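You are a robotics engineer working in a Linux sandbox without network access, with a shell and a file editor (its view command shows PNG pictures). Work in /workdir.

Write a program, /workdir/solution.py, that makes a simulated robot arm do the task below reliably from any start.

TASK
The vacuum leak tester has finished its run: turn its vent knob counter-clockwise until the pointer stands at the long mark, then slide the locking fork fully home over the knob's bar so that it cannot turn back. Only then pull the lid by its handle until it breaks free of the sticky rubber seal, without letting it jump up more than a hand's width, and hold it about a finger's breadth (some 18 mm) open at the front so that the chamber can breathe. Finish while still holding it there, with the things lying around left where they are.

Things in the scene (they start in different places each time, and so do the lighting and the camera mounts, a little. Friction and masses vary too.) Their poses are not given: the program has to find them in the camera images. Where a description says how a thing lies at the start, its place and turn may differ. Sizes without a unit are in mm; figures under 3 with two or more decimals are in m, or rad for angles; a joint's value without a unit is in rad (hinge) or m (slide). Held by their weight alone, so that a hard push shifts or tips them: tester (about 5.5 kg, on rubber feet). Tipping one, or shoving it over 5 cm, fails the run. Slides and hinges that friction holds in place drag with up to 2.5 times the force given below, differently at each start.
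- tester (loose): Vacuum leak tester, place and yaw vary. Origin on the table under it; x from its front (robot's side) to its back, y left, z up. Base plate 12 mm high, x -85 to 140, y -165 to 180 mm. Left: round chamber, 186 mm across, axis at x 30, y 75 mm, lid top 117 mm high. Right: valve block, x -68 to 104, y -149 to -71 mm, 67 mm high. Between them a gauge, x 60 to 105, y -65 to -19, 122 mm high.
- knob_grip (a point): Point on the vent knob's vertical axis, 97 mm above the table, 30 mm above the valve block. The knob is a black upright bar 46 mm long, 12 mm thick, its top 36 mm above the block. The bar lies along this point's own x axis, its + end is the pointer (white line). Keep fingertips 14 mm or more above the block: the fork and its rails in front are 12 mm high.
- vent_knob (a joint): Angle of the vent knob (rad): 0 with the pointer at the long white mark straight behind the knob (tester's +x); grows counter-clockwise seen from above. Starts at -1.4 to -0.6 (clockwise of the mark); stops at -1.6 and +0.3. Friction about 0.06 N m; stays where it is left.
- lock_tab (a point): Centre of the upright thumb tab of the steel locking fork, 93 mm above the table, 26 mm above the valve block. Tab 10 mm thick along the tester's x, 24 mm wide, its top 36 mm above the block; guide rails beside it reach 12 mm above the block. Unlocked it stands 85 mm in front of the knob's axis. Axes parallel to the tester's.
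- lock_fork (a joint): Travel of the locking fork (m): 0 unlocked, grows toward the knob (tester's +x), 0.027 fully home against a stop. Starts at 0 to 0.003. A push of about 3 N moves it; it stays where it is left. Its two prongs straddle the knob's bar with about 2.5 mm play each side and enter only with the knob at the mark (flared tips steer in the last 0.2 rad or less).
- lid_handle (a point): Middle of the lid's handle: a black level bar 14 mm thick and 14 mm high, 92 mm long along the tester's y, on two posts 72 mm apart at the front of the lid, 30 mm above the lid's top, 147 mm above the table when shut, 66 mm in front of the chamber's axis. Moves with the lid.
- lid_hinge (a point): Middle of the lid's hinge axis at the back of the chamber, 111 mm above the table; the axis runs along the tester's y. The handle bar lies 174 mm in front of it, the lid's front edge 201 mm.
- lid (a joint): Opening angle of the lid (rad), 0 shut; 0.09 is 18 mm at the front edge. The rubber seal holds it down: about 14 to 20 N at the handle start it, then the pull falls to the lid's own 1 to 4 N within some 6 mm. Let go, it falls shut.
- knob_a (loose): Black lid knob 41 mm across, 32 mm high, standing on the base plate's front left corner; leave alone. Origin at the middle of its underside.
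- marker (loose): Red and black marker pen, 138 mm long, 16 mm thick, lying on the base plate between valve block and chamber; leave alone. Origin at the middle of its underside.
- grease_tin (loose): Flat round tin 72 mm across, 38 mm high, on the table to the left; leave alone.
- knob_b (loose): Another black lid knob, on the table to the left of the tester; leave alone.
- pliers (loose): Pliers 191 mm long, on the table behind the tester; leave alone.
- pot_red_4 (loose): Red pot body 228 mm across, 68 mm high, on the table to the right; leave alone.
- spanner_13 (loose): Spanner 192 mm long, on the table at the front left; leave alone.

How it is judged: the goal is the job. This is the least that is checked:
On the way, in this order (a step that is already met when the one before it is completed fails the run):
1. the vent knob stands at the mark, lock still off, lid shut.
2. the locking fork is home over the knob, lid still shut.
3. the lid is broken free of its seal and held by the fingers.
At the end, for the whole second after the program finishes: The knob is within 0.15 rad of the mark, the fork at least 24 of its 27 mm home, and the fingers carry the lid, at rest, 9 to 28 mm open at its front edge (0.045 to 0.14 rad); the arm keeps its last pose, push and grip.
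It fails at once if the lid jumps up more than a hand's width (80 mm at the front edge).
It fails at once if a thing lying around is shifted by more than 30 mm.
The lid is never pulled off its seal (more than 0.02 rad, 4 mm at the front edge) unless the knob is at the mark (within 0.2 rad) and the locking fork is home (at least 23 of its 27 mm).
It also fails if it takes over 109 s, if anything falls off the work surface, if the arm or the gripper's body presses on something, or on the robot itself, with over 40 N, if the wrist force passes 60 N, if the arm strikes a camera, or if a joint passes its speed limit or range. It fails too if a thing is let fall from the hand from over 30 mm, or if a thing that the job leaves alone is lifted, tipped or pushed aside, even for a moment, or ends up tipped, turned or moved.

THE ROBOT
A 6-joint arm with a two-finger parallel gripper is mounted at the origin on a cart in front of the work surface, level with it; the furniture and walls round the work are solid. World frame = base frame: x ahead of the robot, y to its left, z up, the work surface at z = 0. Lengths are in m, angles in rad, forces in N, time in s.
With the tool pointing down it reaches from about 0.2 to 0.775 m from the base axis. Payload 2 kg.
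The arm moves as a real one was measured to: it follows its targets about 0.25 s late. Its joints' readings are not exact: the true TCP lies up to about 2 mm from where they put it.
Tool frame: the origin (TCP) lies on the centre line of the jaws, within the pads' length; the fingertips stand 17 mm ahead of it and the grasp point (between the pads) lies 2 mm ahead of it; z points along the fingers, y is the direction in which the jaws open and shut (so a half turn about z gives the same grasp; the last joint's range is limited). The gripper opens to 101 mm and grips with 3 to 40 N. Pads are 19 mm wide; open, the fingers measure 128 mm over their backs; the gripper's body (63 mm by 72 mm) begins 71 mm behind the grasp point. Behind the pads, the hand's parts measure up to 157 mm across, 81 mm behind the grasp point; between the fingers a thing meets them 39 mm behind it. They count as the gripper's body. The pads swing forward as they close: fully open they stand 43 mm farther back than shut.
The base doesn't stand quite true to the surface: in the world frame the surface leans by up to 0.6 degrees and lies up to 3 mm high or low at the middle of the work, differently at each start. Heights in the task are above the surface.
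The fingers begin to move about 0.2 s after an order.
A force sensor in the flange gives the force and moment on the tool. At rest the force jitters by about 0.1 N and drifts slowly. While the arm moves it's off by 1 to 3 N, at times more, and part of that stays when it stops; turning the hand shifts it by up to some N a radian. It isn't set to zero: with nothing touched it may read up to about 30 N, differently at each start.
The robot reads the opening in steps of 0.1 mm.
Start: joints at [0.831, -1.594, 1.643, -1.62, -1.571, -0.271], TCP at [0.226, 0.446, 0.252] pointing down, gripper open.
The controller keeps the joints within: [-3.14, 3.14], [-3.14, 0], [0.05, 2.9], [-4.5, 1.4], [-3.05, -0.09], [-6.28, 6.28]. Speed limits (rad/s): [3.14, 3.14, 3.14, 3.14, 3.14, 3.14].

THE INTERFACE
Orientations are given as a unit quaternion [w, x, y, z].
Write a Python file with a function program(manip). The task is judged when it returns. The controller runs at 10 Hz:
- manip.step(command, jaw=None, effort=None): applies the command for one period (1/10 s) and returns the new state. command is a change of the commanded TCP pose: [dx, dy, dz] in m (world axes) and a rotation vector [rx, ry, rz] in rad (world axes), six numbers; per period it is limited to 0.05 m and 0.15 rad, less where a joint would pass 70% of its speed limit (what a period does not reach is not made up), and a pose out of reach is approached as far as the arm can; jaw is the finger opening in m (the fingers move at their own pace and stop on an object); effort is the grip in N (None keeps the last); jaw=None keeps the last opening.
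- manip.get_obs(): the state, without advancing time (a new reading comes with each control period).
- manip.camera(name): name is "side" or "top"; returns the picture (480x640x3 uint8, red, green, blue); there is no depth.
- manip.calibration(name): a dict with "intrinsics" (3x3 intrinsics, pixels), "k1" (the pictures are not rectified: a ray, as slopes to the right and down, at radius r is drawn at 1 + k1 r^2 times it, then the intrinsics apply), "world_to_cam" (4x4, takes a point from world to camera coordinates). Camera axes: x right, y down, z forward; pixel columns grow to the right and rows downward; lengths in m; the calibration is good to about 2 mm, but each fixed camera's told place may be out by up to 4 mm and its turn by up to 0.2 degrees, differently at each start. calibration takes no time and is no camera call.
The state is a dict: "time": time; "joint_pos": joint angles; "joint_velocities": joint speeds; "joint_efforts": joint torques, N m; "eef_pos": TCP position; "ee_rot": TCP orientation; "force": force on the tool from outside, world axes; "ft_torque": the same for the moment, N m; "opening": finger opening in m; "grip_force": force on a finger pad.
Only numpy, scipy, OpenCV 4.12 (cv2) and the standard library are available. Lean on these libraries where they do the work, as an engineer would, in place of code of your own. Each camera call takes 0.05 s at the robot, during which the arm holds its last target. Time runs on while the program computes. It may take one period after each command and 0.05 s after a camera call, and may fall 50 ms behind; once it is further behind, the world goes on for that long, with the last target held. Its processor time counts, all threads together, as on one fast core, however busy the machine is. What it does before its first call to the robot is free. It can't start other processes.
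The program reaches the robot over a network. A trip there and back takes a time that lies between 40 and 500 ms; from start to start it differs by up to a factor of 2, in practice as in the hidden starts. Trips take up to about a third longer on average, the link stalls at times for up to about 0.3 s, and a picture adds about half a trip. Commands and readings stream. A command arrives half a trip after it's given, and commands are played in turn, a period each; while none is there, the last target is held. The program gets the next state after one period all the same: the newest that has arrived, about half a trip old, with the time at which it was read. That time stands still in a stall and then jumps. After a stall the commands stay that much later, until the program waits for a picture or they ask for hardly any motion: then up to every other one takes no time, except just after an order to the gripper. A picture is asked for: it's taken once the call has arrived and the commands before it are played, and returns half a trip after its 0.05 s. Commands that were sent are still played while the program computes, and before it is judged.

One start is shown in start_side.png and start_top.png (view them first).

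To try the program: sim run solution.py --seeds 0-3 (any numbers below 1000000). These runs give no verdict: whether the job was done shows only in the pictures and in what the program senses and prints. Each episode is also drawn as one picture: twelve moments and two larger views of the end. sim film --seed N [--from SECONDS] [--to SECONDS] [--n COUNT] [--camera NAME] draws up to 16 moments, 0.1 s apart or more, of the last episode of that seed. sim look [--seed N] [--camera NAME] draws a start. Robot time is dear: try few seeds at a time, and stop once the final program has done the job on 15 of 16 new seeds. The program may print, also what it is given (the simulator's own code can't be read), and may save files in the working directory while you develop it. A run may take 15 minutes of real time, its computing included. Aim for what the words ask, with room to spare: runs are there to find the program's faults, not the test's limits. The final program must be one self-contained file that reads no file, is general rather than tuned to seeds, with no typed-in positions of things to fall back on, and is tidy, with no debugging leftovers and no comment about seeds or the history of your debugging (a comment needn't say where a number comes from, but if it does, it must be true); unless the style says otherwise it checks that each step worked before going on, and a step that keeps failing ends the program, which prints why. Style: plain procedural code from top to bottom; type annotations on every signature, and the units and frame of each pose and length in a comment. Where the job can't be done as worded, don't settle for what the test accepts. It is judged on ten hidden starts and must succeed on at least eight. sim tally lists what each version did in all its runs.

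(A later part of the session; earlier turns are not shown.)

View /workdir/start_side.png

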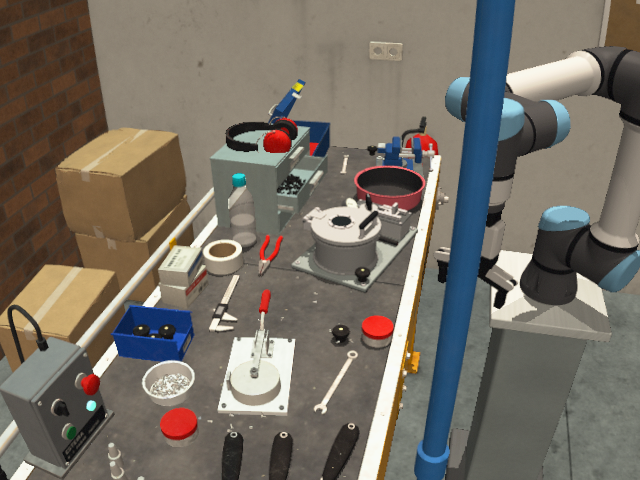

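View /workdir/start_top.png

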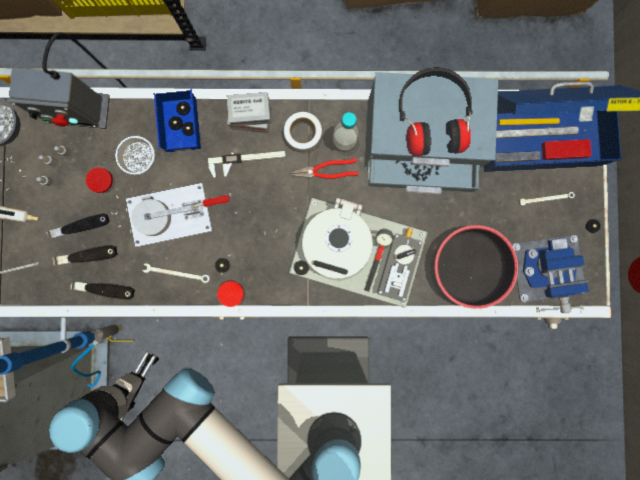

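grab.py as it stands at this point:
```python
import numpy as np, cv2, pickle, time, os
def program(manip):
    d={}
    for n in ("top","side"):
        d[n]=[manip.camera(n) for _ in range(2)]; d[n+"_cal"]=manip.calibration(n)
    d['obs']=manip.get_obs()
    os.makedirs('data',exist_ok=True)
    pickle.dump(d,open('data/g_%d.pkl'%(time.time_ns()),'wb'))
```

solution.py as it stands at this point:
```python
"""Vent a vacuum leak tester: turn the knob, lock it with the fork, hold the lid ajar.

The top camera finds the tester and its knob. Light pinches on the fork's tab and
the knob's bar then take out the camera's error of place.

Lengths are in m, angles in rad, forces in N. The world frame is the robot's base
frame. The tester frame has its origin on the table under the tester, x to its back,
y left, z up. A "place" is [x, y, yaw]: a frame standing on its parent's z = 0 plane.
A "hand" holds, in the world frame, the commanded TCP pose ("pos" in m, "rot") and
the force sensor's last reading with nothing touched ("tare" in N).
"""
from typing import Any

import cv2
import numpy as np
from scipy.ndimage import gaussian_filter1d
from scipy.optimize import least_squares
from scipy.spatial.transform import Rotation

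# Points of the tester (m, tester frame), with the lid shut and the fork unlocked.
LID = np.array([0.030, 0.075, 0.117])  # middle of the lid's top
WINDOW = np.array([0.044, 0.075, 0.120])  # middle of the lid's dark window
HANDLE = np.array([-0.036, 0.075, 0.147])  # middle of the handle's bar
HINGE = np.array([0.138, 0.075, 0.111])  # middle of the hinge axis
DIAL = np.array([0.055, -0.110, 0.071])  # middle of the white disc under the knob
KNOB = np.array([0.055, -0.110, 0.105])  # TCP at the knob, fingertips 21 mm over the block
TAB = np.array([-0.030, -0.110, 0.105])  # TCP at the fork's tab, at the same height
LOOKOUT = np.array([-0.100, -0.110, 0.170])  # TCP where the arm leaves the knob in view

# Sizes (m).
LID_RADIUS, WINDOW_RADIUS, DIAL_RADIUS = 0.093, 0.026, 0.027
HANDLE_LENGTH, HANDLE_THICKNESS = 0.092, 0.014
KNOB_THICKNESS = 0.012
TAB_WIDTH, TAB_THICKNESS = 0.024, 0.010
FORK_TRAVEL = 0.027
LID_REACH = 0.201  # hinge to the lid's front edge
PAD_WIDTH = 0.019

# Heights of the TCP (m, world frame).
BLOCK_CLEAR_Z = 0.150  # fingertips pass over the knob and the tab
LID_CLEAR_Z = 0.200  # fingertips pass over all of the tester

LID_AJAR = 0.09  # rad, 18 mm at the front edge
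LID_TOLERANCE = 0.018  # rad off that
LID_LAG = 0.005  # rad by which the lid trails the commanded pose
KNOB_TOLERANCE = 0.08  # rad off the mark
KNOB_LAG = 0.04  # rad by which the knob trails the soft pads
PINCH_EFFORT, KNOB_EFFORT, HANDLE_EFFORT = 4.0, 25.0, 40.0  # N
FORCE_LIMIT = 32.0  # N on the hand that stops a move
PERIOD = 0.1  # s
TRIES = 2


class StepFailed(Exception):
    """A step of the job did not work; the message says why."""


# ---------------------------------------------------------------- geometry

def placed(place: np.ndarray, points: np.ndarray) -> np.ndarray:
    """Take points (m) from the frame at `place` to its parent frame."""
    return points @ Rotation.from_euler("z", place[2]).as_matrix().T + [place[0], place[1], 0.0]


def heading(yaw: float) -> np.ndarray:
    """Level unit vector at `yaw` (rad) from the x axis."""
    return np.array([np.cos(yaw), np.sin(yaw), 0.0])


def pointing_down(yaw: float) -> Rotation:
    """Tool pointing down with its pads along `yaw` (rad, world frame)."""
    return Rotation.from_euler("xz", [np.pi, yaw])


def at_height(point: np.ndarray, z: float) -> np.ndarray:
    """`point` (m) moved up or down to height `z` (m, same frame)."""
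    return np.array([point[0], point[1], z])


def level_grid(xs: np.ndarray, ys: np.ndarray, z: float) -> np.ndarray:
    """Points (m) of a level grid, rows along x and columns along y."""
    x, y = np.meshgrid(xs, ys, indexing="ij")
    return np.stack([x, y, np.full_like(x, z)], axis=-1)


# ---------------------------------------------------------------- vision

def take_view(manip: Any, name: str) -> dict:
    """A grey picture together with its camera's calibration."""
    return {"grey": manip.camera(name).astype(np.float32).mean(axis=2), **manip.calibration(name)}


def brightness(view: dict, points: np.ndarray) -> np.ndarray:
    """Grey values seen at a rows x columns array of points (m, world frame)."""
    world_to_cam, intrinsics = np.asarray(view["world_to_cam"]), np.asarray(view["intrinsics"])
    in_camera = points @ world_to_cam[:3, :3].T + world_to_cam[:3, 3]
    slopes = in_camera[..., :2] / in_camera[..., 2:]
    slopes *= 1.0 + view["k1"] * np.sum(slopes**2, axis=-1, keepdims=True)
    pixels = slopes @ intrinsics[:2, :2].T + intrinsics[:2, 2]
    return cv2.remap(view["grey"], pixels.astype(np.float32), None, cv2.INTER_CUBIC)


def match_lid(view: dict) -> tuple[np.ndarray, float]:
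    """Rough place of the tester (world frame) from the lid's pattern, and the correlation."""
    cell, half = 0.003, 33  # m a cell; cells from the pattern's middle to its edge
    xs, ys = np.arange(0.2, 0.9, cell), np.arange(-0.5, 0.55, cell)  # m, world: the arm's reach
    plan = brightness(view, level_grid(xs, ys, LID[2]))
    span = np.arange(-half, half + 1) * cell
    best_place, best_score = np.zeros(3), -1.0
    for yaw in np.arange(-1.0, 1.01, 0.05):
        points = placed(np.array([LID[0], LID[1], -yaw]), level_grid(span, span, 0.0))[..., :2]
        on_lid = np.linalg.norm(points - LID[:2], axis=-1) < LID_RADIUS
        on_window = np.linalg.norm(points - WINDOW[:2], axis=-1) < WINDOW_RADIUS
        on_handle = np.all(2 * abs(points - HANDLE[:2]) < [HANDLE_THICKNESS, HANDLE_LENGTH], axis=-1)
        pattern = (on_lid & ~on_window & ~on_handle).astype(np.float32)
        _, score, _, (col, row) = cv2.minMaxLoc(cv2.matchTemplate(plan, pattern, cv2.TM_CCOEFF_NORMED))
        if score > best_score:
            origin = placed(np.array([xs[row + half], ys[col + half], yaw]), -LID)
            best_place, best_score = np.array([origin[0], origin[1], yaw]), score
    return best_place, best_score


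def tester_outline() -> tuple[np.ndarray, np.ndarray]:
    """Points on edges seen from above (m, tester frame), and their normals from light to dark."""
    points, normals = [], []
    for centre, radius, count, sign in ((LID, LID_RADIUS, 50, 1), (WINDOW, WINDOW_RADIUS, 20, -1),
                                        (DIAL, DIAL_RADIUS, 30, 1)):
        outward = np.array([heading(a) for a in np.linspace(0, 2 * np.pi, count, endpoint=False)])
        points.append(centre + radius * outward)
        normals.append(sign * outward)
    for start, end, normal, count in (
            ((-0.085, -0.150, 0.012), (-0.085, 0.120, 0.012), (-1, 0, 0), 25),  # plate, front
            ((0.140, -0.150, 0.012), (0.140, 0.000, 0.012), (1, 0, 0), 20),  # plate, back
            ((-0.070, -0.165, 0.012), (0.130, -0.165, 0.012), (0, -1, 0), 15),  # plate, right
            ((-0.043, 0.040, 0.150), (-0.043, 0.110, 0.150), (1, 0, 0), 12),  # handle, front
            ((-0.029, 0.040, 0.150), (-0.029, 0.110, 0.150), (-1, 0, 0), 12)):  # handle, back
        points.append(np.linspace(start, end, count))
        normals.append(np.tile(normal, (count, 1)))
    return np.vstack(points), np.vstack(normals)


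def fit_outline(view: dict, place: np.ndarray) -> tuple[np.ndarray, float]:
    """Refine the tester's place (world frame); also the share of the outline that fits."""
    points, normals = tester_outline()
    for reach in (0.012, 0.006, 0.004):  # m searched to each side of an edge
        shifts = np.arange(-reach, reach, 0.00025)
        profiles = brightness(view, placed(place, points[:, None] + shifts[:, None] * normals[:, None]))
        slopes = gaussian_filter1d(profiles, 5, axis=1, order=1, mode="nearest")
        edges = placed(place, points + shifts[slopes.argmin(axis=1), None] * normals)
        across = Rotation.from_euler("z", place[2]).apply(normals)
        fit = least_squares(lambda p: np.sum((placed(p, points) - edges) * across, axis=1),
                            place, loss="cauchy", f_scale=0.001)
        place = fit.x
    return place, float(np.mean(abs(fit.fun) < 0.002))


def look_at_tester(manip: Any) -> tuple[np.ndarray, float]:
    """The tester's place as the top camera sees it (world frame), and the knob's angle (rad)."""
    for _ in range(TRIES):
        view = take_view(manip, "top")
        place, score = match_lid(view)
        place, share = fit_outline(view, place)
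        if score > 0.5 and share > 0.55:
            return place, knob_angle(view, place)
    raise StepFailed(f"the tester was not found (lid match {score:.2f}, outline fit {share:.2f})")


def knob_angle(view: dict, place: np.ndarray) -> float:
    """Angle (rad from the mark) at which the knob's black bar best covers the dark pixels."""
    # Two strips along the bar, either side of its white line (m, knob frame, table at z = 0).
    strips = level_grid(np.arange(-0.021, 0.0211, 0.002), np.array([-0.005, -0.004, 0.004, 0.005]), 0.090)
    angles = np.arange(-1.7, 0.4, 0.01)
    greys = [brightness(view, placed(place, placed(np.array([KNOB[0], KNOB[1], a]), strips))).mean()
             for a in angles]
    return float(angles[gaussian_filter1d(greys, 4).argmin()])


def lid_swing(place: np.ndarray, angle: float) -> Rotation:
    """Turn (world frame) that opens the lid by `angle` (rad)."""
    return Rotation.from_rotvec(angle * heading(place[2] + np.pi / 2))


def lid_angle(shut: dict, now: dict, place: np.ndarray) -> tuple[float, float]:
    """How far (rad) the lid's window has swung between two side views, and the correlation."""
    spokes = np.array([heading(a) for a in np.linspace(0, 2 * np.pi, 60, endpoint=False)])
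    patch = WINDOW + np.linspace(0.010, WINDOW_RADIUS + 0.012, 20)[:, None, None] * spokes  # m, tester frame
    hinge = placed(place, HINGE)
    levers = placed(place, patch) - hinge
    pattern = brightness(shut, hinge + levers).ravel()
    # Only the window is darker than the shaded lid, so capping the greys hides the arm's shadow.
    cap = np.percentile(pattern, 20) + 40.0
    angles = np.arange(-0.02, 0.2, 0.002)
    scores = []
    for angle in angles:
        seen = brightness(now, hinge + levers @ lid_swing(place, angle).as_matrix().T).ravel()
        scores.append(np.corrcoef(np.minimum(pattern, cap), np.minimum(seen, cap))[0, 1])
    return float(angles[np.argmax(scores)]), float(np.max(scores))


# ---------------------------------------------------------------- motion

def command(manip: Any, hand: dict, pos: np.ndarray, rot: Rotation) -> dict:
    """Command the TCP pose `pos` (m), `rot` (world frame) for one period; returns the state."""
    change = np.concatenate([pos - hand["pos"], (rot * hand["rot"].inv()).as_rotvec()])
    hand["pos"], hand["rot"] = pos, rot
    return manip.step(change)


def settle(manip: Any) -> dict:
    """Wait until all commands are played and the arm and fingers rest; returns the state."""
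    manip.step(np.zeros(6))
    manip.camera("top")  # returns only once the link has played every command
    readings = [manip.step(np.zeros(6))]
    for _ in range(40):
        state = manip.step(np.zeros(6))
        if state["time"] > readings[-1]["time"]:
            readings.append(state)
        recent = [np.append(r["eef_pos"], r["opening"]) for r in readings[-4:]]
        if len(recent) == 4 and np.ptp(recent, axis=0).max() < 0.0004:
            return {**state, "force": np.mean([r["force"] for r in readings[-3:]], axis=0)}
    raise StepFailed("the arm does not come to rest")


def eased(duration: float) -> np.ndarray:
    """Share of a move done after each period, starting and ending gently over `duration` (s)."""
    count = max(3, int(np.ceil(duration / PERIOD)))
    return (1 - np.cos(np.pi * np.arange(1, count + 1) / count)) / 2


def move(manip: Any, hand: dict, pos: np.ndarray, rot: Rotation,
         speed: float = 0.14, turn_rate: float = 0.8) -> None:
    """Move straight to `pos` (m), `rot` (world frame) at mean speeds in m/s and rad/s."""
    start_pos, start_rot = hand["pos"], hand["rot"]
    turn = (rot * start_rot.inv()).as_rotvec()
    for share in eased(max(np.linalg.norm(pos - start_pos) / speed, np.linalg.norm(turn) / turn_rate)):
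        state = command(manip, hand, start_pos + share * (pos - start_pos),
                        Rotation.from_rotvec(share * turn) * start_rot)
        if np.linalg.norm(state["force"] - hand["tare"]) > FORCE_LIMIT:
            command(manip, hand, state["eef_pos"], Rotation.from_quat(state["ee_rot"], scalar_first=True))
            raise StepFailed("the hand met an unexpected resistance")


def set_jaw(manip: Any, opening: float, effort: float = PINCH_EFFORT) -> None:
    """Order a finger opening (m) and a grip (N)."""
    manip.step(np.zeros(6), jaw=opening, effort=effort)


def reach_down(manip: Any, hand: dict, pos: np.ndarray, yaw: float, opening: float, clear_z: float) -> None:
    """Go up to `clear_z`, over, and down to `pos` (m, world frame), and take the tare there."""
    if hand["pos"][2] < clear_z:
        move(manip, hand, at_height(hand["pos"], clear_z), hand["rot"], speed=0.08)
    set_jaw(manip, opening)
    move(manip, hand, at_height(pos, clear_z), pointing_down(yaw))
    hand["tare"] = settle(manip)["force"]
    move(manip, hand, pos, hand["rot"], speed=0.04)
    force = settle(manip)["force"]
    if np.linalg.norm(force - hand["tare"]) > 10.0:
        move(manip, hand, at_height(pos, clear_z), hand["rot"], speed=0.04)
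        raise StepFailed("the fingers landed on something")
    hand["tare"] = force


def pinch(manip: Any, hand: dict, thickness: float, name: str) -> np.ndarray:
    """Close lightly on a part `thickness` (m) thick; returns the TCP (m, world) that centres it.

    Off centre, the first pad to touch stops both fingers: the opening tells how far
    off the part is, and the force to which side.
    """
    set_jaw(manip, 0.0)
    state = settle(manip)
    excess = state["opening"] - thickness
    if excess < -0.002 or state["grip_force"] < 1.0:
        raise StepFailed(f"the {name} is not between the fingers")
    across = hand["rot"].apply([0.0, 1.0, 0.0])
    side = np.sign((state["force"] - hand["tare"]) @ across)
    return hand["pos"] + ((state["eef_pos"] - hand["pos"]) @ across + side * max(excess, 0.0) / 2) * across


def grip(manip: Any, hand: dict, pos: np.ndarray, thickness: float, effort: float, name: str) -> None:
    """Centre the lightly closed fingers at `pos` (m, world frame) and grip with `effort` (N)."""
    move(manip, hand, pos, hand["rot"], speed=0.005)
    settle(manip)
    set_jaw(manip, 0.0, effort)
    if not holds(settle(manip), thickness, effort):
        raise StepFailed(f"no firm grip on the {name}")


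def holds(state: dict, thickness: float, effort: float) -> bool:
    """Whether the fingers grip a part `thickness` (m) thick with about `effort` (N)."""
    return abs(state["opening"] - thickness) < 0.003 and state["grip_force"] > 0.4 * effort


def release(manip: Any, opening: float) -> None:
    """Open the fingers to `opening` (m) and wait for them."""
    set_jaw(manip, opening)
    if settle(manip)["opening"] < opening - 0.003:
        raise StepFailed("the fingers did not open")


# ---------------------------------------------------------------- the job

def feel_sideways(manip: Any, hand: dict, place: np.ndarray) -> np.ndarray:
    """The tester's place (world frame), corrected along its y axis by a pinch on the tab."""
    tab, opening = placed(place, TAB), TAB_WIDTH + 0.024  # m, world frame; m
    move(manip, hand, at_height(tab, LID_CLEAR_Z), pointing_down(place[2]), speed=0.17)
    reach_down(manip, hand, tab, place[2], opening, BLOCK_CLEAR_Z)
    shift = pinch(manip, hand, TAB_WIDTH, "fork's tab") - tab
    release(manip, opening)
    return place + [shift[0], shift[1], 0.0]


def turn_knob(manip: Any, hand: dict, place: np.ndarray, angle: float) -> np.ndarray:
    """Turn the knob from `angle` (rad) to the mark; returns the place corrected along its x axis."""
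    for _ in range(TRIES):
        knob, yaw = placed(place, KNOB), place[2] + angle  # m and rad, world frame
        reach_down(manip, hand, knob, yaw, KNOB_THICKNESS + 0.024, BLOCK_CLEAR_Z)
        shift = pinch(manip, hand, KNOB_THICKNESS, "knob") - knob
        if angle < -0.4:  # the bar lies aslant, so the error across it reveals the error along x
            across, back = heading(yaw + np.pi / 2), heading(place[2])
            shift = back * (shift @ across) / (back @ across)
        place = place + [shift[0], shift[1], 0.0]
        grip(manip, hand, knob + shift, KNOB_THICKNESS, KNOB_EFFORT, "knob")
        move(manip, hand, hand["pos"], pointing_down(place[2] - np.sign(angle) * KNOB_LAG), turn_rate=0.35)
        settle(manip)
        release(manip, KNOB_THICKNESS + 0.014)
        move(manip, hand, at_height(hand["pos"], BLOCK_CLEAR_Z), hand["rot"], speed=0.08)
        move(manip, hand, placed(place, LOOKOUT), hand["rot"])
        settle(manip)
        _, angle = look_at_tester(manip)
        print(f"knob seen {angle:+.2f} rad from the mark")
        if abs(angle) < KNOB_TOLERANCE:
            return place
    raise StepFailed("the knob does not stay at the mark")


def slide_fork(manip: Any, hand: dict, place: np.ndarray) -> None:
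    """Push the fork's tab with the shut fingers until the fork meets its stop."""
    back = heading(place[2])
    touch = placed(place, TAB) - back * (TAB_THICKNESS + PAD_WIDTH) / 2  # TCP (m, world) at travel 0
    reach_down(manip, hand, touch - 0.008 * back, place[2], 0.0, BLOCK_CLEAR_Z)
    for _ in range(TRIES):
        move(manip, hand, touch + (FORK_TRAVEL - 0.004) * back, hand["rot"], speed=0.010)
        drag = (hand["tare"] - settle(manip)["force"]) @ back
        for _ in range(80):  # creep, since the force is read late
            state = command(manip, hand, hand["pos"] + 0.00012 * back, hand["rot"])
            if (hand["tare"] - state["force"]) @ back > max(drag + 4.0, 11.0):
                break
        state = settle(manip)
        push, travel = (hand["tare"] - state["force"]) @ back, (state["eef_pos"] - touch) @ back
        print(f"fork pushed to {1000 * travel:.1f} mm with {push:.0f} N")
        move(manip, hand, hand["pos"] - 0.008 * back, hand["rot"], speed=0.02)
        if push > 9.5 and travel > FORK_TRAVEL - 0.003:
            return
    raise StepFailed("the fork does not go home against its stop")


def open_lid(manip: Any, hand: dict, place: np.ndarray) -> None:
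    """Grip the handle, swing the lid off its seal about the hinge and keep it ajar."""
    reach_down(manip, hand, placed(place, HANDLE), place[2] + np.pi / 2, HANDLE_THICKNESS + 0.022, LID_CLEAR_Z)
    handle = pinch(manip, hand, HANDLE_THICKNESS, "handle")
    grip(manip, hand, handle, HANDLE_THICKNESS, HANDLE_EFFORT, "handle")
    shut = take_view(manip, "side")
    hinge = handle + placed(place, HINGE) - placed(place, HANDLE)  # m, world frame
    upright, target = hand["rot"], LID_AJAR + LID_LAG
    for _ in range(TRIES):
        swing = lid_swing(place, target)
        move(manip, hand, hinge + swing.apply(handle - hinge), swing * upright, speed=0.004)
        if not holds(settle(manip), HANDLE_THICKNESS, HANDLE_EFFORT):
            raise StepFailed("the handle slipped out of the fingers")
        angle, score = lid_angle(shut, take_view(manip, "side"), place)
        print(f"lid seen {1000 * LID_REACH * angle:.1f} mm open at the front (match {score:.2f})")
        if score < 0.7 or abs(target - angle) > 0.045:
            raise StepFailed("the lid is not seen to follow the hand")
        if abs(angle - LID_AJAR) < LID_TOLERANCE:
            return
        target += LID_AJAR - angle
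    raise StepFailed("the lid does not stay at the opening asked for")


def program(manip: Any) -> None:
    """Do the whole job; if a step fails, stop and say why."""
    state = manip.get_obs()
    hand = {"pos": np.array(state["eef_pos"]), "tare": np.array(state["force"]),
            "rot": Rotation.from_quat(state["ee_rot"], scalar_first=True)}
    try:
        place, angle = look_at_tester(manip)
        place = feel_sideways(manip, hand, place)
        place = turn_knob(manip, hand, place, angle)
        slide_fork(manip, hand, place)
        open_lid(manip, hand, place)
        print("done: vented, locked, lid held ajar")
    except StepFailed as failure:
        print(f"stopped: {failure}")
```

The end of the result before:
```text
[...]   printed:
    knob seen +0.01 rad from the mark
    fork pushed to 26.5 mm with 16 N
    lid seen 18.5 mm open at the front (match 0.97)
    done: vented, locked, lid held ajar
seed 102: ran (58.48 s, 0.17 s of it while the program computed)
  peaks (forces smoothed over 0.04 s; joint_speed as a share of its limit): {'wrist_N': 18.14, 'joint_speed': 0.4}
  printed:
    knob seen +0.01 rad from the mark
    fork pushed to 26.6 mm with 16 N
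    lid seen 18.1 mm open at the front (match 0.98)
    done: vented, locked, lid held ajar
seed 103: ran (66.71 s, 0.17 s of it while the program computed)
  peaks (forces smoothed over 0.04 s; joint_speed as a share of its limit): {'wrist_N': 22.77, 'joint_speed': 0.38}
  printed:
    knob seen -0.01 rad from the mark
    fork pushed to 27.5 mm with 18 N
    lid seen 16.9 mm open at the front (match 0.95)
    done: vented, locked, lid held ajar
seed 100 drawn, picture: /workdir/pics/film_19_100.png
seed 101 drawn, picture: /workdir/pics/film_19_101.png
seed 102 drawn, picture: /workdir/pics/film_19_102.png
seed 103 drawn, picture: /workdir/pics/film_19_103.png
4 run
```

```bash
cd /workdir; sim run solution.py --seeds 104-109 | grep -v drawn; sim run solution.py --seeds 110-115 | grep -v drawn; sim tally; python - <<'E'
import cv2,glob
for k,rg in enumerate((range(100,108),range(108,116))):
    o=[]
    for s in rg:
        im=cv2.imread(sorted(glob.glob(f'pics/film_*_{s}.png'))[-1])
        t=cv2.resize(im[835:975,230:430],(480,336),interpolation=cv2.INTER_CUBIC);d=cv2.resize(im[850:990,825:1025],(480,336),interpolation=cv2.INTER_CUBIC)
        c=cv2.convertScaleAbs(cv2.vconcat([t,d]),alpha=1.3);cv2.putText(c,str(s),(5,20),0,.7,(0,255,255),2);o.append(c)
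    cv2.imwrite(f'e{k}.png',cv2.vconcat([cv2.hconcat(o[:4]),cv2.hconcat(o[4:])]))
E
```

View /workdir/e0.png

View /workdir/e1.png

```text
seed 104: ran (59.42 s, 0.17 s of it while the program computed)
  peaks (forces smoothed over 0.04 s; joint_speed as a share of its limit): {'wrist_N': 19.39, 'joint_speed': 0.4}
  printed:
    knob seen -0.01 rad from the mark
    fork pushed to 27.1 mm with 16 N
    lid seen 17.7 mm open at the front (match 0.96)
    done: vented, locked, lid held ajar
seed 105: ran (61.63 s, 0.36 s of it while the program computed)
  peaks (forces smoothed over 0.04 s; joint_speed as a share of its limit): {'wrist_N': 19.41, 'joint_speed': 0.39}
  printed:
    knob seen +0.03 rad from the mark
    fork pushed to 26.5 mm with 17 N
    lid seen 17.3 mm open at the front (match 0.97)
    done: vented, locked, lid held ajar
seed 106: ran (2.27 s, 0.14 s of it while the program computed)
  peaks (forces smoothed over 0.04 s; joint_speed as a share of its limit): {'wrist_N': 0.03, 'joint_speed': 0.0}
  printed:
    stopped: the tester was not found (lid match 0.53, outline fit 0.49)
seed 107: ran (57.76 s, 0.16 s of it while the program computed)
  peaks (forces smoothed over 0.04 s; joint_speed as a share of its limit): {'wrist_N': 19.09, 'joint_speed': 0.4}
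  printed:
    knob seen +0.01 rad from the mark
    fork pushed to 26.1 mm with 16 N
    lid seen 18.1 mm open at the front (match 0.97)
    done: vented, locked, lid held ajar
seed 108: ran (64.94 s, 0.16 s of it while the program computed)
  peaks (forces smoothed over 0.04 s; joint_speed as a share of its limit): {'wrist_N': 21.62, 'joint_speed': 0.39}
  printed:
    knob seen -0.02 rad from the mark
    fork pushed to 26.6 mm with 17 N
    lid seen 18.1 mm open at the front (match 0.98)
    done: vented, locked, lid held ajar
seed 109: ran (60.79 s, 0.14 s of it while the program computed)
  peaks (forces smoothed over 0.04 s; joint_speed as a share of its limit): {'wrist_N': 19.3, 'joint_speed': 0.41}
  printed:
    knob seen +0.01 rad from the mark
    fork pushed to 26.4 mm with 16 N
    lid seen 18.9 mm open at the front (match 0.92)
    done: vented, locked, lid held ajar
6 run
seed 110: ran (60.73 s, 0.17 s of it while the program computed)
  peaks (forces smoothed over 0.04 s; joint_speed as a share of its limit): {'wrist_N': 21.33, 'joint_speed': 0.38}
  printed:
    knob seen +0.02 rad from the mark
    fork pushed to 27.1 mm with 17 N
    lid seen 19.7 mm open at the front (match 0.99)
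    done: vented, locked, lid held ajar
seed 111: ran (63.23 s, 0.16 s of it while the program computed)
  peaks (forces smoothed over 0.04 s; joint_speed as a share of its limit): {'wrist_N': 22.38, 'joint_speed': 0.36}
  printed:
    knob seen +0.00 rad from the mark
    fork pushed to 26.3 mm with 18 N
    lid seen 18.9 mm open at the front (match 0.99)
    done: vented, locked, lid held ajar
seed 112: ran (58.56 s, 0.16 s of it while the program computed)
  peaks (forces smoothed over 0.04 s; joint_speed as a share of its limit): {'wrist_N': 19.69, 'joint_speed': 0.38}
  printed:
    knob seen +0.00 rad from the mark
    fork pushed to 26.8 mm with 16 N
    lid seen 18.1 mm open at the front (match 0.97)
    done: vented, locked, lid held ajar
seed 113: ran (55.79 s, 0.16 s of it while the program computed)
  peaks (forces smoothed over 0.04 s; joint_speed as a share of its limit): {'wrist_N': 19.21, 'joint_speed': 0.39}
  printed:
    knob seen +0.01 rad from the mark
    fork pushed to 25.8 mm with 15 N
    lid seen 18.9 mm open at the front (match 0.95)
    done: vented, locked, lid held ajar
seed 114: ran (65.48 s, 0.19 s of it while the program computed)
  peaks (forces smoothed over 0.04 s; joint_speed as a share of its limit): {'wrist_N': 21.88, 'joint_speed': 0.39}
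  printed:
    knob seen +0.01 rad from the mark
    fork pushed to 26.9 mm with 18 N
    lid seen 18.1 mm open at the front (match 0.97)
    done: vented, locked, lid held ajar
seed 115: ran (61.06 s, 0.17 s of it while the program computed)
  peaks (forces smoothed over 0.04 s; joint_speed as a share of its limit): {'wrist_N': 19.49, 'joint_speed': 0.4}
  printed:
    knob seen +0.01 rad from the mark
    fork pushed to 27.0 mm with 16 N
    lid seen 17.7 mm open at the front (match 0.98)
    done: vented, locked, lid held ajar
6 run
version 1, grab.py: 1 runs, on seeds 0; peak wrist force 0 N, highest fall 0 mm, largest shift of a thing to be left alone 0 mm
version 2, grab.py: 7 runs, on seeds 1-7; peak wrist force 0 N, highest fall 0 mm, largest shift of a thing to be left alone 0 mm
version 3, exp1.py: 1 runs, on seeds 0; peak wrist force 9 N, highest fall 0 mm, largest shift of a thing to be left alone 0 mm
version 4, dev.py: 1 runs, on seeds 0; peak wrist force 20 N, highest fall 0 mm, largest shift of a thing to be left alone 0 mm
version 5, dev.py: 5 runs, on seeds 1-5; peak wrist force 21 N, highest fall 0 mm, largest shift of a thing to be left alone 0 mm
version 6, solution.py as it stands: 16 runs, on seeds 100-115; peak wrist force 23 N, highest fall 0 mm, largest shift of a thing to be left alone 0 mm
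Traceback (most recent call last):
  File "<stdin>", line 5, in <module>
IndexError: list index out of range
```

```text
The path /workdir/e0.png does not exist. Please provide a valid path.
```

```text
The path /workdir/e1.png does not exist. Please provide a valid path.
```

```bash
cd /workdir; rm -f data/g_*; sim run grab.py --seeds 106 | head -1; mv data/g_* data/s106.pkl; python - <<'E'
import pickle,glob,numpy as np,cv2
from solution import *
for f in sorted(glob.glob('data/s*.pkl')):
    d=pickle.load(open(f,'rb'));v={'grey':d['top'][0].astype(np.float32).mean(2),**d['top_cal']}
    p,s=match_lid(v);q,sh=fit_outline(v,p);print(f,p.round(3),round(s,2),q.round(3),round(sh,2))
    if '106' in f: cv2.imwrite('z.png',cv2.resize(d['top'][0][120:360,200:520,::-1],None,fx=4,fy=4,interpolation=cv2.INTER_CUBIC))
E
```

View /workdir/z.png

```text
seed 106: ran (3.12 s)
data/s0.pkl [0.518 0.028 0.   ] 0.75 [ 0.518  0.027 -0.026] 0.99
data/s1.pkl [ 0.528 -0.057 -0.15 ] 0.82 [ 0.529 -0.055 -0.161] 0.94
data/s106.pkl [0.593 0.369 0.2  ] 0.53 [0.592 0.364 0.221] 0.42
data/s2.pkl [0.488 0.003 0.15 ] 0.8 [0.491 0.004 0.175] 0.98
data/s3.pkl [0.535 0.04  0.1  ] 0.78 [0.538 0.04  0.132] 0.97
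data/s4.pkl [0.506 0.091 0.3  ] 0.75 [0.504 0.091 0.283] 0.97
data/s5.pkl [ 0.482 -0.032 -0.35 ] 0.82 [ 0.484 -0.032 -0.339] 0.91
data/s6.pkl [ 0.491 -0.026  0.   ] 0.74 [ 0.488 -0.024 -0.047] 0.99
data/s7.pkl [ 0.493 -0.065  0.1  ] 0.75 [ 0.495 -0.062  0.098] 0.96
```

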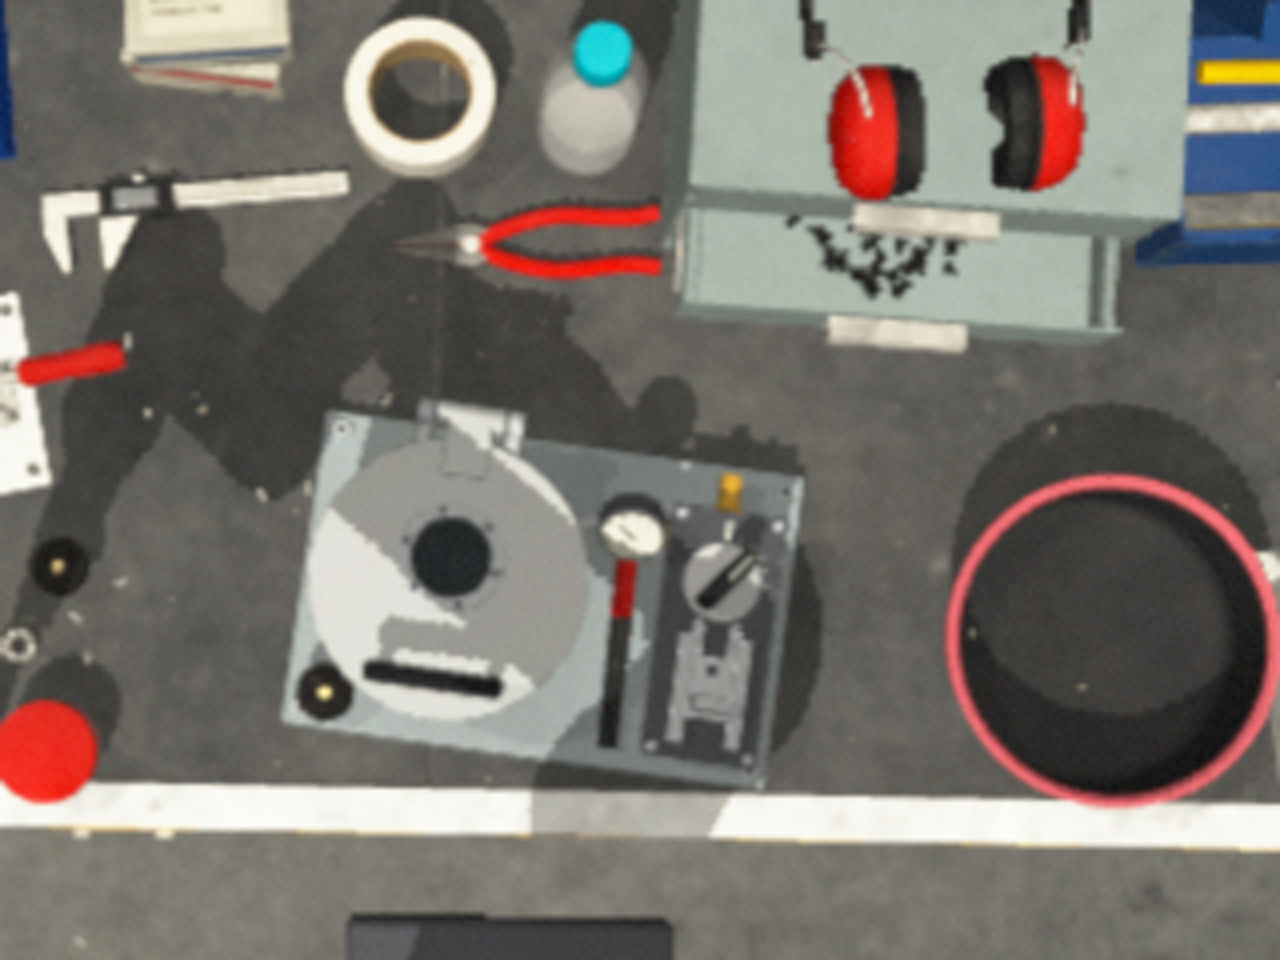

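```bash
cd /workdir; cp solution.py old.py; python - <<'E'
s=open('solution.py').read()
a=s.index("def match_lid");b=s.index("def tester_outline")
s=s[:a]+'''def lid_candidates(view: dict, count: int) -> list[np.ndarray]:
    """Rough places of the tester (world frame) where the picture best matches the lid's pattern."""
    cell, half = 0.003, 31  # m a cell; cells from the pattern's middle to its edge
    xs, ys = np.arange(0.2, 0.9, cell), np.arange(-0.5, 0.55, cell)  # m, world: the arm's reach
    # On a log scale the black parts stand out far more than shadows do.
    plan = np.log(np.maximum(brightness(view, level_grid(xs, ys, LID[2])), 20.0))
    span, yaws = np.arange(-half, half + 1) * cell, np.arange(-1.0, 1.01, 0.05)
    scores = []
    for yaw in yaws:
        points = placed(np.array([LID[0], LID[1], -yaw]), level_grid(span, span, 0.0))[..., :2]
        on_lid = np.linalg.norm(points - LID[:2], axis=-1) < LID_RADIUS
        on_window = np.linalg.norm(points - WINDOW[:2], axis=-1) < WINDOW_RADIUS
        on_handle = np.all(2 * abs(points - HANDLE[:2]) < [HANDLE_THICKNESS, HANDLE_LENGTH], axis=-1)
        light = ~(on_window | on_handle)
        pattern = (on_lid * (light - light[on_lid].mean())).astype(np.float32)  # no say outside the lid
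        scores.append(cv2.matchTemplate(plan, pattern, cv2.TM_CCOEFF_NORMED))
    best, best_yaw = np.max(scores, axis=0), yaws[np.argmax(scores, axis=0)]
    peaks = sorted(zip(*np.nonzero(best == maximum_filter(best, 9))), key=lambda peak: -best[peak])
    places = []
    for row, col in peaks[:count]:
        origin = placed(np.array([xs[row + half], ys[col + half], best_yaw[row, col]]), -LID)
        places.append(np.array([origin[0], origin[1], best_yaw[row, col]]))
    return places


'''+s[b:]
def r(a,b):
    global s
    assert a in s,a
    s=s.replace(a,b)
r("import gaussian_filter1d","import gaussian_filter1d, maximum_filter")
r('''        place, score = match_lid(view)
        place, share = fit_outline(view, place)
        if score > 0.5 and share > 0.55:''','''        place, share = max((fit_outline(view, rough) for rough in lid_candidates(view, 5)),
                           key=lambda fit: fit[1])
        if share > 0.65:''')
r('(lid match {score:.2f}, outline fit {share:.2f})','(only {share:.0%} of its outline fits)')
r("(0.012, 0.006, 0.004)","(0.012, 0.008, 0.005, 0.004)")
open('solution.py','w').write(s)
E
mkdir -p looks; for s in $(seq 200 259); do f=$(sim look --seed $s --camera top | awk '{print $2}'); mv $f looks/$s.png; done
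cat > vt.py <<'E'
import pickle,glob,numpy as np,cv2,time
from solution import *
V=[]
for f in sorted(glob.glob('data/s*.pkl')):
    d=pickle.load(open(f,'rb'));V.append((f,d['top'][0],d['top_cal']))
cal=V[2][2]
for f in sorted(glob.glob('data/r_*')):
    L,I,o0,PL,C=pickle.load(open(f,'rb'));V.append(('second',[i[2] for i in I if 'look_at' in i[0]][-1],C['top']))
for f in sorted(glob.glob('looks/*')): V.append((f,cv2.imread(f)[...,::-1],cal))
o=[]
for f,im,c in V:
    v={'grey':im.astype(np.float32).mean(2),**c};t=time.process_time()
    F=[fit_outline(v,p) for p in lid_candidates(v,5)];k=int(np.argmax([x[1] for x in F]));q=F[k][0];a=knob_angle(v,q)
    print(f,im.shape[:2],k,q.round(3),[round(x[1],2) for x in F],round(a,2),round(time.process_time()-t,2))
    g=placed(q,placed(np.array([KNOB[0],KNOB[1],a]),level_grid(np.arange(.04,-.04,-.0005),np.arange(.04,-.04,-.0005),.09)))
    m=np.clip(brightness({**v,'grey':im.astype(np.float32)},g),0,255).astype(np.uint8)[...,::-1].copy();m[::4,68]=m[::4,92]=(0,0,255);o.append(m)
while len(o)%11:o.append(o[0]*0)
cv2.imwrite('z.png',cv2.vconcat([cv2.hconcat(o[i:i+11]) for i in range(0,len(o),11)]))
E
python vt.py
```

View /workdir/z.png

```text
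data/s0.pkl (480, 640) 0 [ 0.518  0.027 -0.026] [0.99, 0.52, 0.42, 0.54, 0.5] -1.14 1.03
data/s1.pkl (480, 640) 0 [ 0.529 -0.055 -0.161] [0.93, 0.5, 0.45, 0.47, 0.49] -0.78 0.81
data/s106.pkl (480, 640) 0 [ 0.478 -0.01  -0.125] [0.89, 0.47, 0.5, 0.46, 0.46] -0.69 0.83
data/s2.pkl (480, 640) 0 [0.491 0.004 0.175] [0.98, 0.46, 0.43, 0.47, 0.46] -0.91 0.83
data/s3.pkl (480, 640) 0 [0.538 0.04  0.132] [0.98, 0.39, 0.48, 0.45, 0.46] -0.89 0.8
data/s4.pkl (480, 640) 0 [0.504 0.091 0.283] [0.98, 0.45, 0.45, 0.43, 0.46] -0.65 0.88
data/s5.pkl (480, 640) 0 [ 0.484 -0.032 -0.339] [0.91, 0.46, 0.53, 0.43, 0.43] -0.77 0.92
data/s6.pkl (480, 640) 0 [ 0.488 -0.024 -0.047] [0.99, 0.51, 0.41, 0.48, 0.51] -1.12 0.81
data/s7.pkl (480, 640) 0 [ 0.495 -0.062  0.098] [0.96, 0.52, 0.42, 0.45, 0.47] -0.67 0.77
second (480, 640) 0 [ 0.518  0.027 -0.027] [0.97, 0.48, 0.48, 0.52, 0.42] -0.05 0.96
second (480, 640) 0 [0.538 0.04  0.131] [0.92, 0.49, 0.49, 0.43, 0.43] -0.03 0.99
second (480, 640) 0 [ 0.529 -0.055 -0.161] [0.93, 0.54, 0.45, 0.46, 0.51] -0.06 0.9
second (480, 640) 0 [0.491 0.004 0.174] [0.94, 0.5, 0.54, 0.48, 0.48] -0.05 0.79
second (480, 640) 0 [0.504 0.091 0.282] [0.98, 0.49, 0.47, 0.41, 0.47] -0.03 0.73
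second (480, 640) 0 [ 0.484 -0.032 -0.34 ] [0.92, 0.47, 0.48, 0.49, 0.43] -0.04 0.85
looks/200.png (480, 640) 0 [ 0.51  -0.098  0.015] [0.74, 0.44, 0.44, 0.43, 0.43] -0.74 1.06
looks/201.png (480, 640) 0 [ 0.457 -0.073 -0.09 ] [0.57, 0.48, 0.46, 0.51, 0.54] -0.69 0.89
looks/202.png (480, 640) 0 [0.501 0.016 0.306] [0.71, 0.47, 0.51, 0.48, 0.51] -1.38 0.83
looks/203.png (480, 640) 0 [ 0.527  0.054 -0.149] [0.67, 0.49, 0.47, 0.42, 0.51] -1.0 0.93
looks/204.png (480, 640) 0 [ 0.553 -0.045  0.005] [0.83, 0.51, 0.47, 0.45, 0.46] -1.01 0.86
looks/205.png (480, 640) 0 [ 0.527 -0.109 -0.134] [0.89, 0.53, 0.41, 0.45, 0.48] -0.92 1.03
looks/206.png (480, 640) 2 [ 0.484 -0.08   0.04 ] [0.54, 0.45, 0.57, 0.45, 0.51] 0.39 0.82
looks/207.png (480, 640) 0 [0.541 0.007 0.095] [0.72, 0.47, 0.51, 0.48, 0.5] -0.76 0.99
looks/208.png (480, 640) 0 [0.534 0.069 0.067] [0.61, 0.45, 0.49, 0.38, 0.45] -0.81 0.89
looks/209.png (480, 640) 0 [ 0.472 -0.038 -0.272] [0.86, 0.47, 0.47, 0.49, 0.45] -1.06 0.85
looks/210.png (480, 640) 0 [ 0.513  0.047 -0.189] [0.6, 0.45, 0.48, 0.51, 0.49] -1.21 0.96
looks/211.png (480, 640) 0 [0.484 0.015 0.107] [0.64, 0.45, 0.44, 0.47, 0.4] -1.13 0.89
looks/212.png (480, 640) 0 [ 0.541 -0.044 -0.01 ] [0.66, 0.47, 0.51, 0.45, 0.51] -1.07 0.87
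looks/213.png (480, 640) 0 [0.547 0.04  0.219] [0.8, 0.48, 0.43, 0.45, 0.51] -1.04 0.79
looks/214.png (480, 640) 0 [ 0.502 -0.056 -0.046] [0.86, 0.44, 0.47, 0.46, 0.51] -0.82 0.97
looks/215.png (480, 640) 0 [ 0.582  0.028 -0.224] [0.8, 0.47, 0.48, 0.53, 0.47] -1.24 0.83
looks/216.png (480, 640) 0 [ 0.505 -0.099 -0.195] [0.67, 0.51, 0.47, 0.5, 0.53] -1.38 0.92
looks/217.png (480, 640) 0 [0.498 0.045 0.051] [0.59, 0.51, 0.47, 0.47, 0.43] -0.85 1.05
looks/218.png (480, 640) 0 [ 0.523 -0.014  0.036] [0.7, 0.53, 0.51, 0.39, 0.54] -0.85 0.8
looks/219.png (480, 640) 0 [ 0.501 -0.046  0.077] [0.59, 0.51, 0.46, 0.46, 0.46] -0.74 0.8
looks/220.png (480, 640) 0 [ 0.543 -0.103 -0.11 ] [0.6, 0.4, 0.48, 0.46, 0.5] -0.88 0.86
looks/221.png (480, 640) 0 [0.525 0.022 0.554] [0.61, 0.47, 0.45, 0.48, 0.52] -0.85 0.8
looks/222.png (480, 640) 0 [0.515 0.078 0.001] [0.65, 0.41, 0.48, 0.52, 0.5] -0.96 0.84
looks/223.png (480, 640) 0 [ 0.524 -0.022 -0.136] [0.68, 0.48, 0.52, 0.45, 0.46] -1.28 0.83
looks/224.png (480, 640) 0 [ 0.525 -0.119  0.008] [0.86, 0.49, 0.47, 0.5, 0.46] -0.87 0.99
looks/225.png (480, 640) 0 [ 0.519 -0.102  0.136] [0.71, 0.45, 0.43, 0.43, 0.43] -0.69 0.81
looks/226.png (480, 640) 0 [ 0.473 -0.061 -0.089] [0.67, 0.53, 0.43, 0.5, 0.49] -0.87 0.91
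looks/227.png (480, 640) 0 [ 0.537  0.059 -0.223] [0.65, 0.47, 0.48, 0.46, 0.49] -1.37 0.87
looks/228.png (480, 640) 0 [ 0.548 -0.014  0.045] [0.79, 0.52, 0.51, 0.44, 0.42] -0.79 0.91
looks/229.png (480, 640) 0 [0.477 0.065 0.174] [0.81, 0.59, 0.4, 0.45, 0.45] -1.0 0.82
looks/230.png (480, 640) 0 [ 0.536  0.019 -0.244] [0.77, 0.46, 0.61, 0.47, 0.43] -1.03 0.89
looks/231.png (480, 640) 0 [0.504 0.022 0.188] [0.64, 0.47, 0.46, 0.48, 0.45] -0.78 0.95
looks/232.png (480, 640) 0 [ 0.466 -0.011  0.008] [0.65, 0.45, 0.46, 0.48, 0.47] -1.14 0.87
looks/233.png (480, 640) 0 [ 0.482 -0.114 -0.116] [0.84, 0.47, 0.53, 0.51, 0.44] -0.76 0.87
looks/234.png (480, 640) 0 [ 0.53  -0.023 -0.237] [0.97, 0.41, 0.45, 0.45, 0.5] -0.95 0.86
looks/235.png (480, 640) 0 [ 0.505 -0.022  0.078] [0.68, 0.5, 0.49, 0.42, 0.52] -1.33 0.84
looks/236.png (480, 640) 0 [0.53  0.061 0.246] [0.62, 0.43, 0.47, 0.46, 0.57] -1.25 0.95
looks/237.png (480, 640) 0 [ 0.47  -0.031  0.181] [0.93, 0.47, 0.44, 0.48, 0.47] -1.19 0.83
looks/238.png (480, 640) 0 [ 0.463 -0.015 -0.028] [0.93, 0.52, 0.43, 0.47, 0.53] -0.69 0.83
looks/239.png (480, 640) 0 [ 0.507 -0.046 -0.476] [0.65, 0.47, 0.43, 0.46, 0.52] -0.85 0.89
looks/240.png (480, 640) 0 [ 0.547 -0.065  0.196] [0.85, 0.51, 0.46, 0.38, 0.45] -1.28 0.75
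looks/241.png (480, 640) 0 [ 0.499 -0.002  0.143] [0.74, 0.53, 0.41, 0.46, 0.5] -1.39 0.92
looks/242.png (480, 640) 0 [0.533 0.062 0.136] [0.67, 0.54, 0.47, 0.5, 0.49] -0.87 0.95
looks/243.png (480, 640) 0 [ 0.56   0.009 -0.032] [0.61, 0.43, 0.43, 0.51, 0.46] -0.65 0.89
looks/244.png (480, 640) 0 [0.541 0.057 0.295] [0.64, 0.43, 0.44, 0.44, 0.49] -1.25 1.08
looks/245.png (480, 640) 0 [0.489 0.032 0.052] [0.67, 0.43, 0.5, 0.46, 0.42] -0.69 0.77
looks/246.png (480, 640) 0 [ 0.487 -0.057  0.113] [0.82, 0.54, 0.45, 0.51, 0.43] -0.88 0.9
looks/247.png (480, 640) 0 [ 0.506 -0.088  0.182] [0.74, 0.51, 0.5, 0.42, 0.45] -0.75 0.71
looks/248.png (480, 640) 0 [ 0.506  0.044 -0.204] [0.64, 0.46, 0.48, 0.45, 0.47] -0.99 0.84
looks/249.png (480, 640) 0 [0.523 0.061 0.009] [0.66, 0.49, 0.47, 0.45, 0.54] -1.28 0.82
looks/250.png (480, 640) 0 [ 0.573  0.076 -0.03 ] [0.77, 0.46, 0.49, 0.5, 0.51] -1.24 0.81
looks/251.png (480, 640) 0 [ 0.565  0.024 -0.375] [0.82, 0.49, 0.52, 0.44, 0.46] -1.42 0.85
looks/252.png (480, 640) 0 [ 0.511 -0.104  0.141] [0.84, 0.48, 0.45, 0.47, 0.42] -1.26 0.8
looks/253.png (480, 640) 0 [0.543 0.025 0.432] [0.89, 0.46, 0.54, 0.45, 0.48] -0.9 0.8
looks/254.png (480, 640) 0 [ 0.51  -0.106 -0.39 ] [0.86, 0.45, 0.53, 0.54, 0.44] -0.72 0.82
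looks/255.png (480, 640) 0 [ 0.535  0.01  -0.077] [0.68, 0.48, 0.48, 0.51, 0.46] -1.21 0.78
looks/256.png (480, 640) 0 [ 0.54  -0.007 -0.324] [0.87, 0.53, 0.49, 0.47, 0.42] -0.69 0.78
looks/257.png (480, 640) 0 [ 0.527 -0.051 -0.165] [0.61, 0.45, 0.49, 0.51, 0.44] -0.89 0.94
looks/258.png (480, 640) 0 [ 0.5   -0.014 -0.065] [0.59, 0.49, 0.47, 0.49, 0.43] -1.06 0.82
looks/259.png (480, 640) 0 [ 0.503 -0.007  0.137] [0.7, 0.44, 0.54, 0.51, 0.48] -0.99 0.86
```

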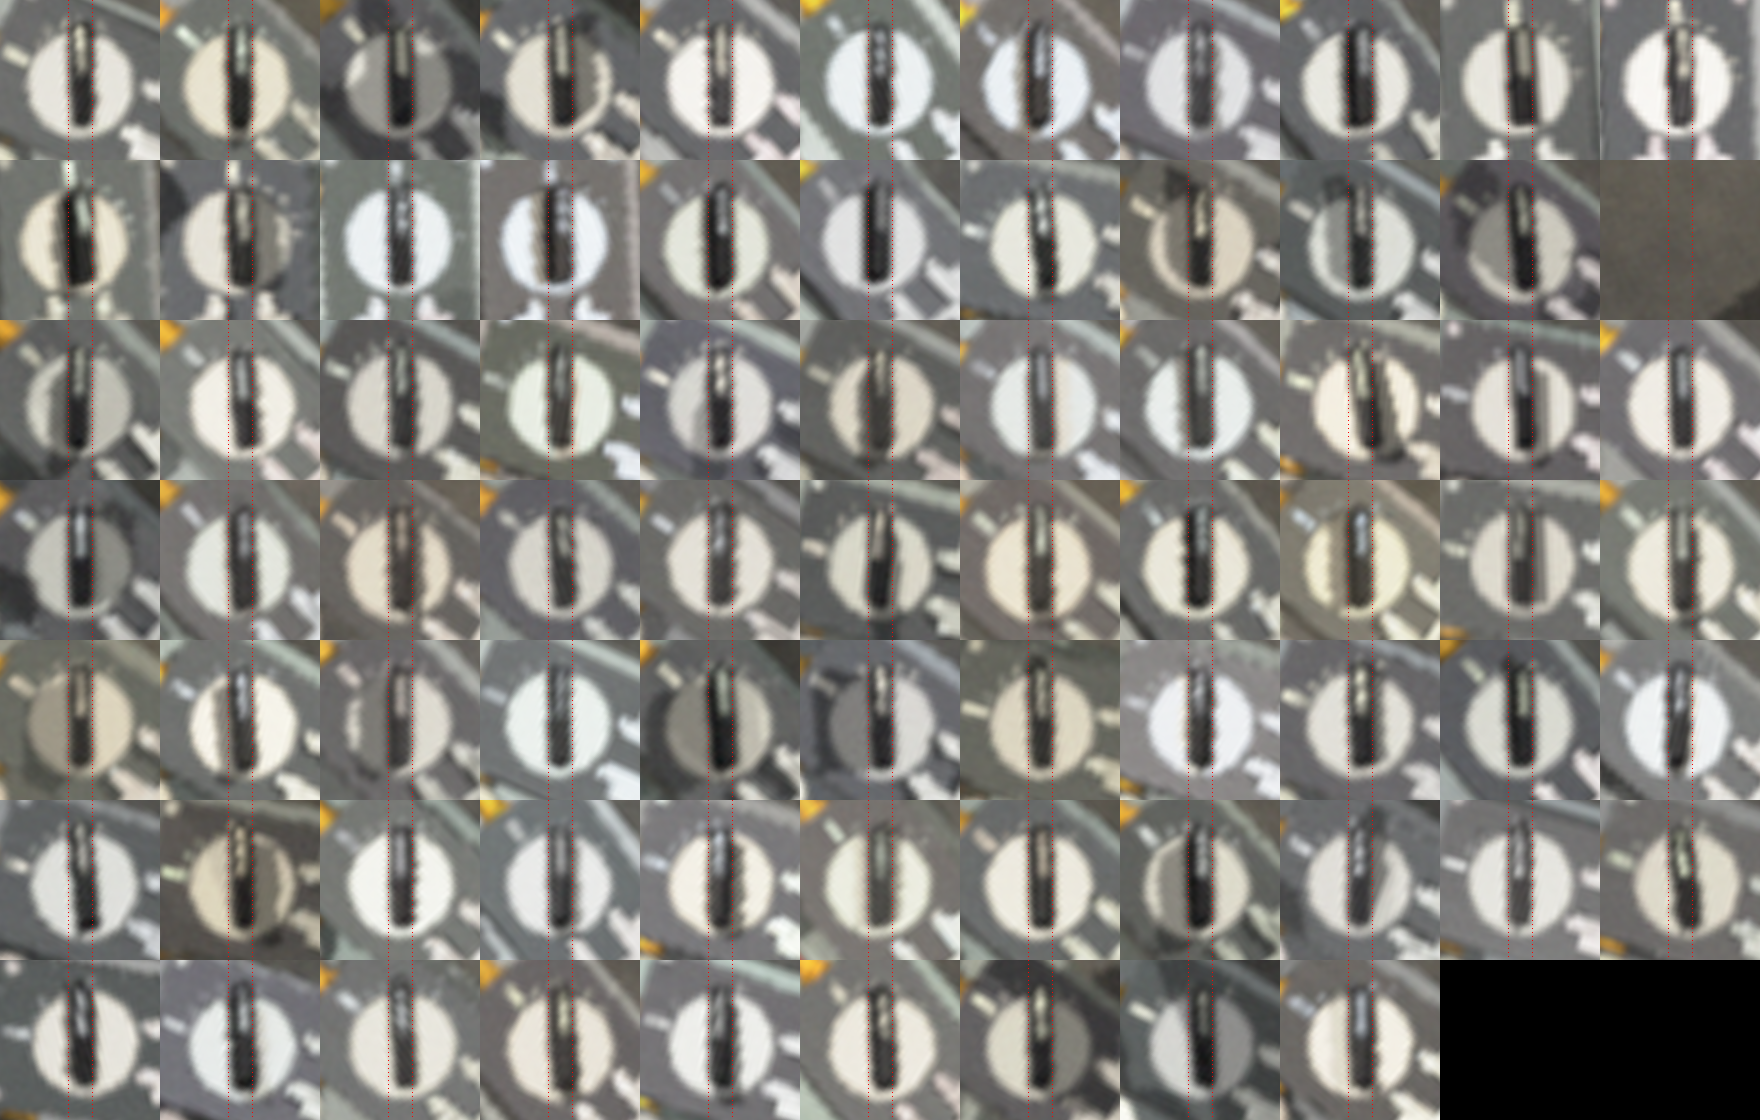

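```bash
cd /workdir; cat > vt2.py <<'E'
import pickle,glob,numpy as np,cv2
from solution import *
import solution
cal=pickle.load(open('data/s2.pkl','rb'))['top_cal'];out=[]
for f in sorted(glob.glob('looks/*')):
    g=cv2.imread(f).astype(np.float32).mean(2);p=lid_candidates({'grey':g,**cal},1)[0];best=0
    for dz in (-.03,-.015,0,.015):
      for dx,dy in ((0,0),(.04,0),(-.04,0),(0,.04),(0,-.04)):
        T=np.linalg.inv(cal['world_to_cam']);c=placed(p,LID);d=c-T[:3,3]
        new=T[:3,3]+d*(-dz/1.39)*-1*-1+[dx,dy,0]; d2=c-new
        Rr=Rotation.align_vectors([d2],[d])[0].as_matrix();T[:3,:3]=Rr@T[:3,:3];T[:3,3]=new
        best=max(best,fit_outline({'grey':g,**cal,'world_to_cam':np.linalg.inv(T)},p)[1])
    out.append((round(best,2),f[6:9]))
print(sorted(out))
E
python vt2.py
```

```text
[(0.88, '226'), (0.9, '201'), (0.93, '209'), (0.93, '233'), (0.93, '258'), (0.94, '219'), (0.95, '203'), (0.95, '235'), (0.95, '237'), (0.95, '259'), (0.96, '254'), (0.97, '216'), (0.97, '223'), (0.97, '227'), (0.97, '229'), (0.97, '231'), (0.97, '232'), (0.97, '239'), (0.97, '240'), (0.97, '243'), (0.97, '244'), (0.97, '245'), (0.97, '251'), (0.97, '257'), (0.98, '200'), (0.98, '202'), (0.98, '205'), (0.98, '206'), (0.98, '207'), (0.98, '210'), (0.98, '214'), (0.98, '215'), (0.98, '217'), (0.98, '220'), (0.98, '224'), (0.98, '234'), (0.98, '241'), (0.98, '248'), (0.98, '250'), (0.98, '252'), (0.98, '253'), (0.98, '255'), (0.99, '204'), (0.99, '208'), (0.99, '211'), (0.99, '212'), (0.99, '221'), (0.99, '222'), (0.99, '225'), (0.99, '228'), (0.99, '230'), (0.99, '236'), (0.99, '238'), (0.99, '242'), (0.99, '246'), (0.99, '247'), (0.99, '256'), (1.0, '213'), (1.0, '218'), (1.0, '249')]
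```

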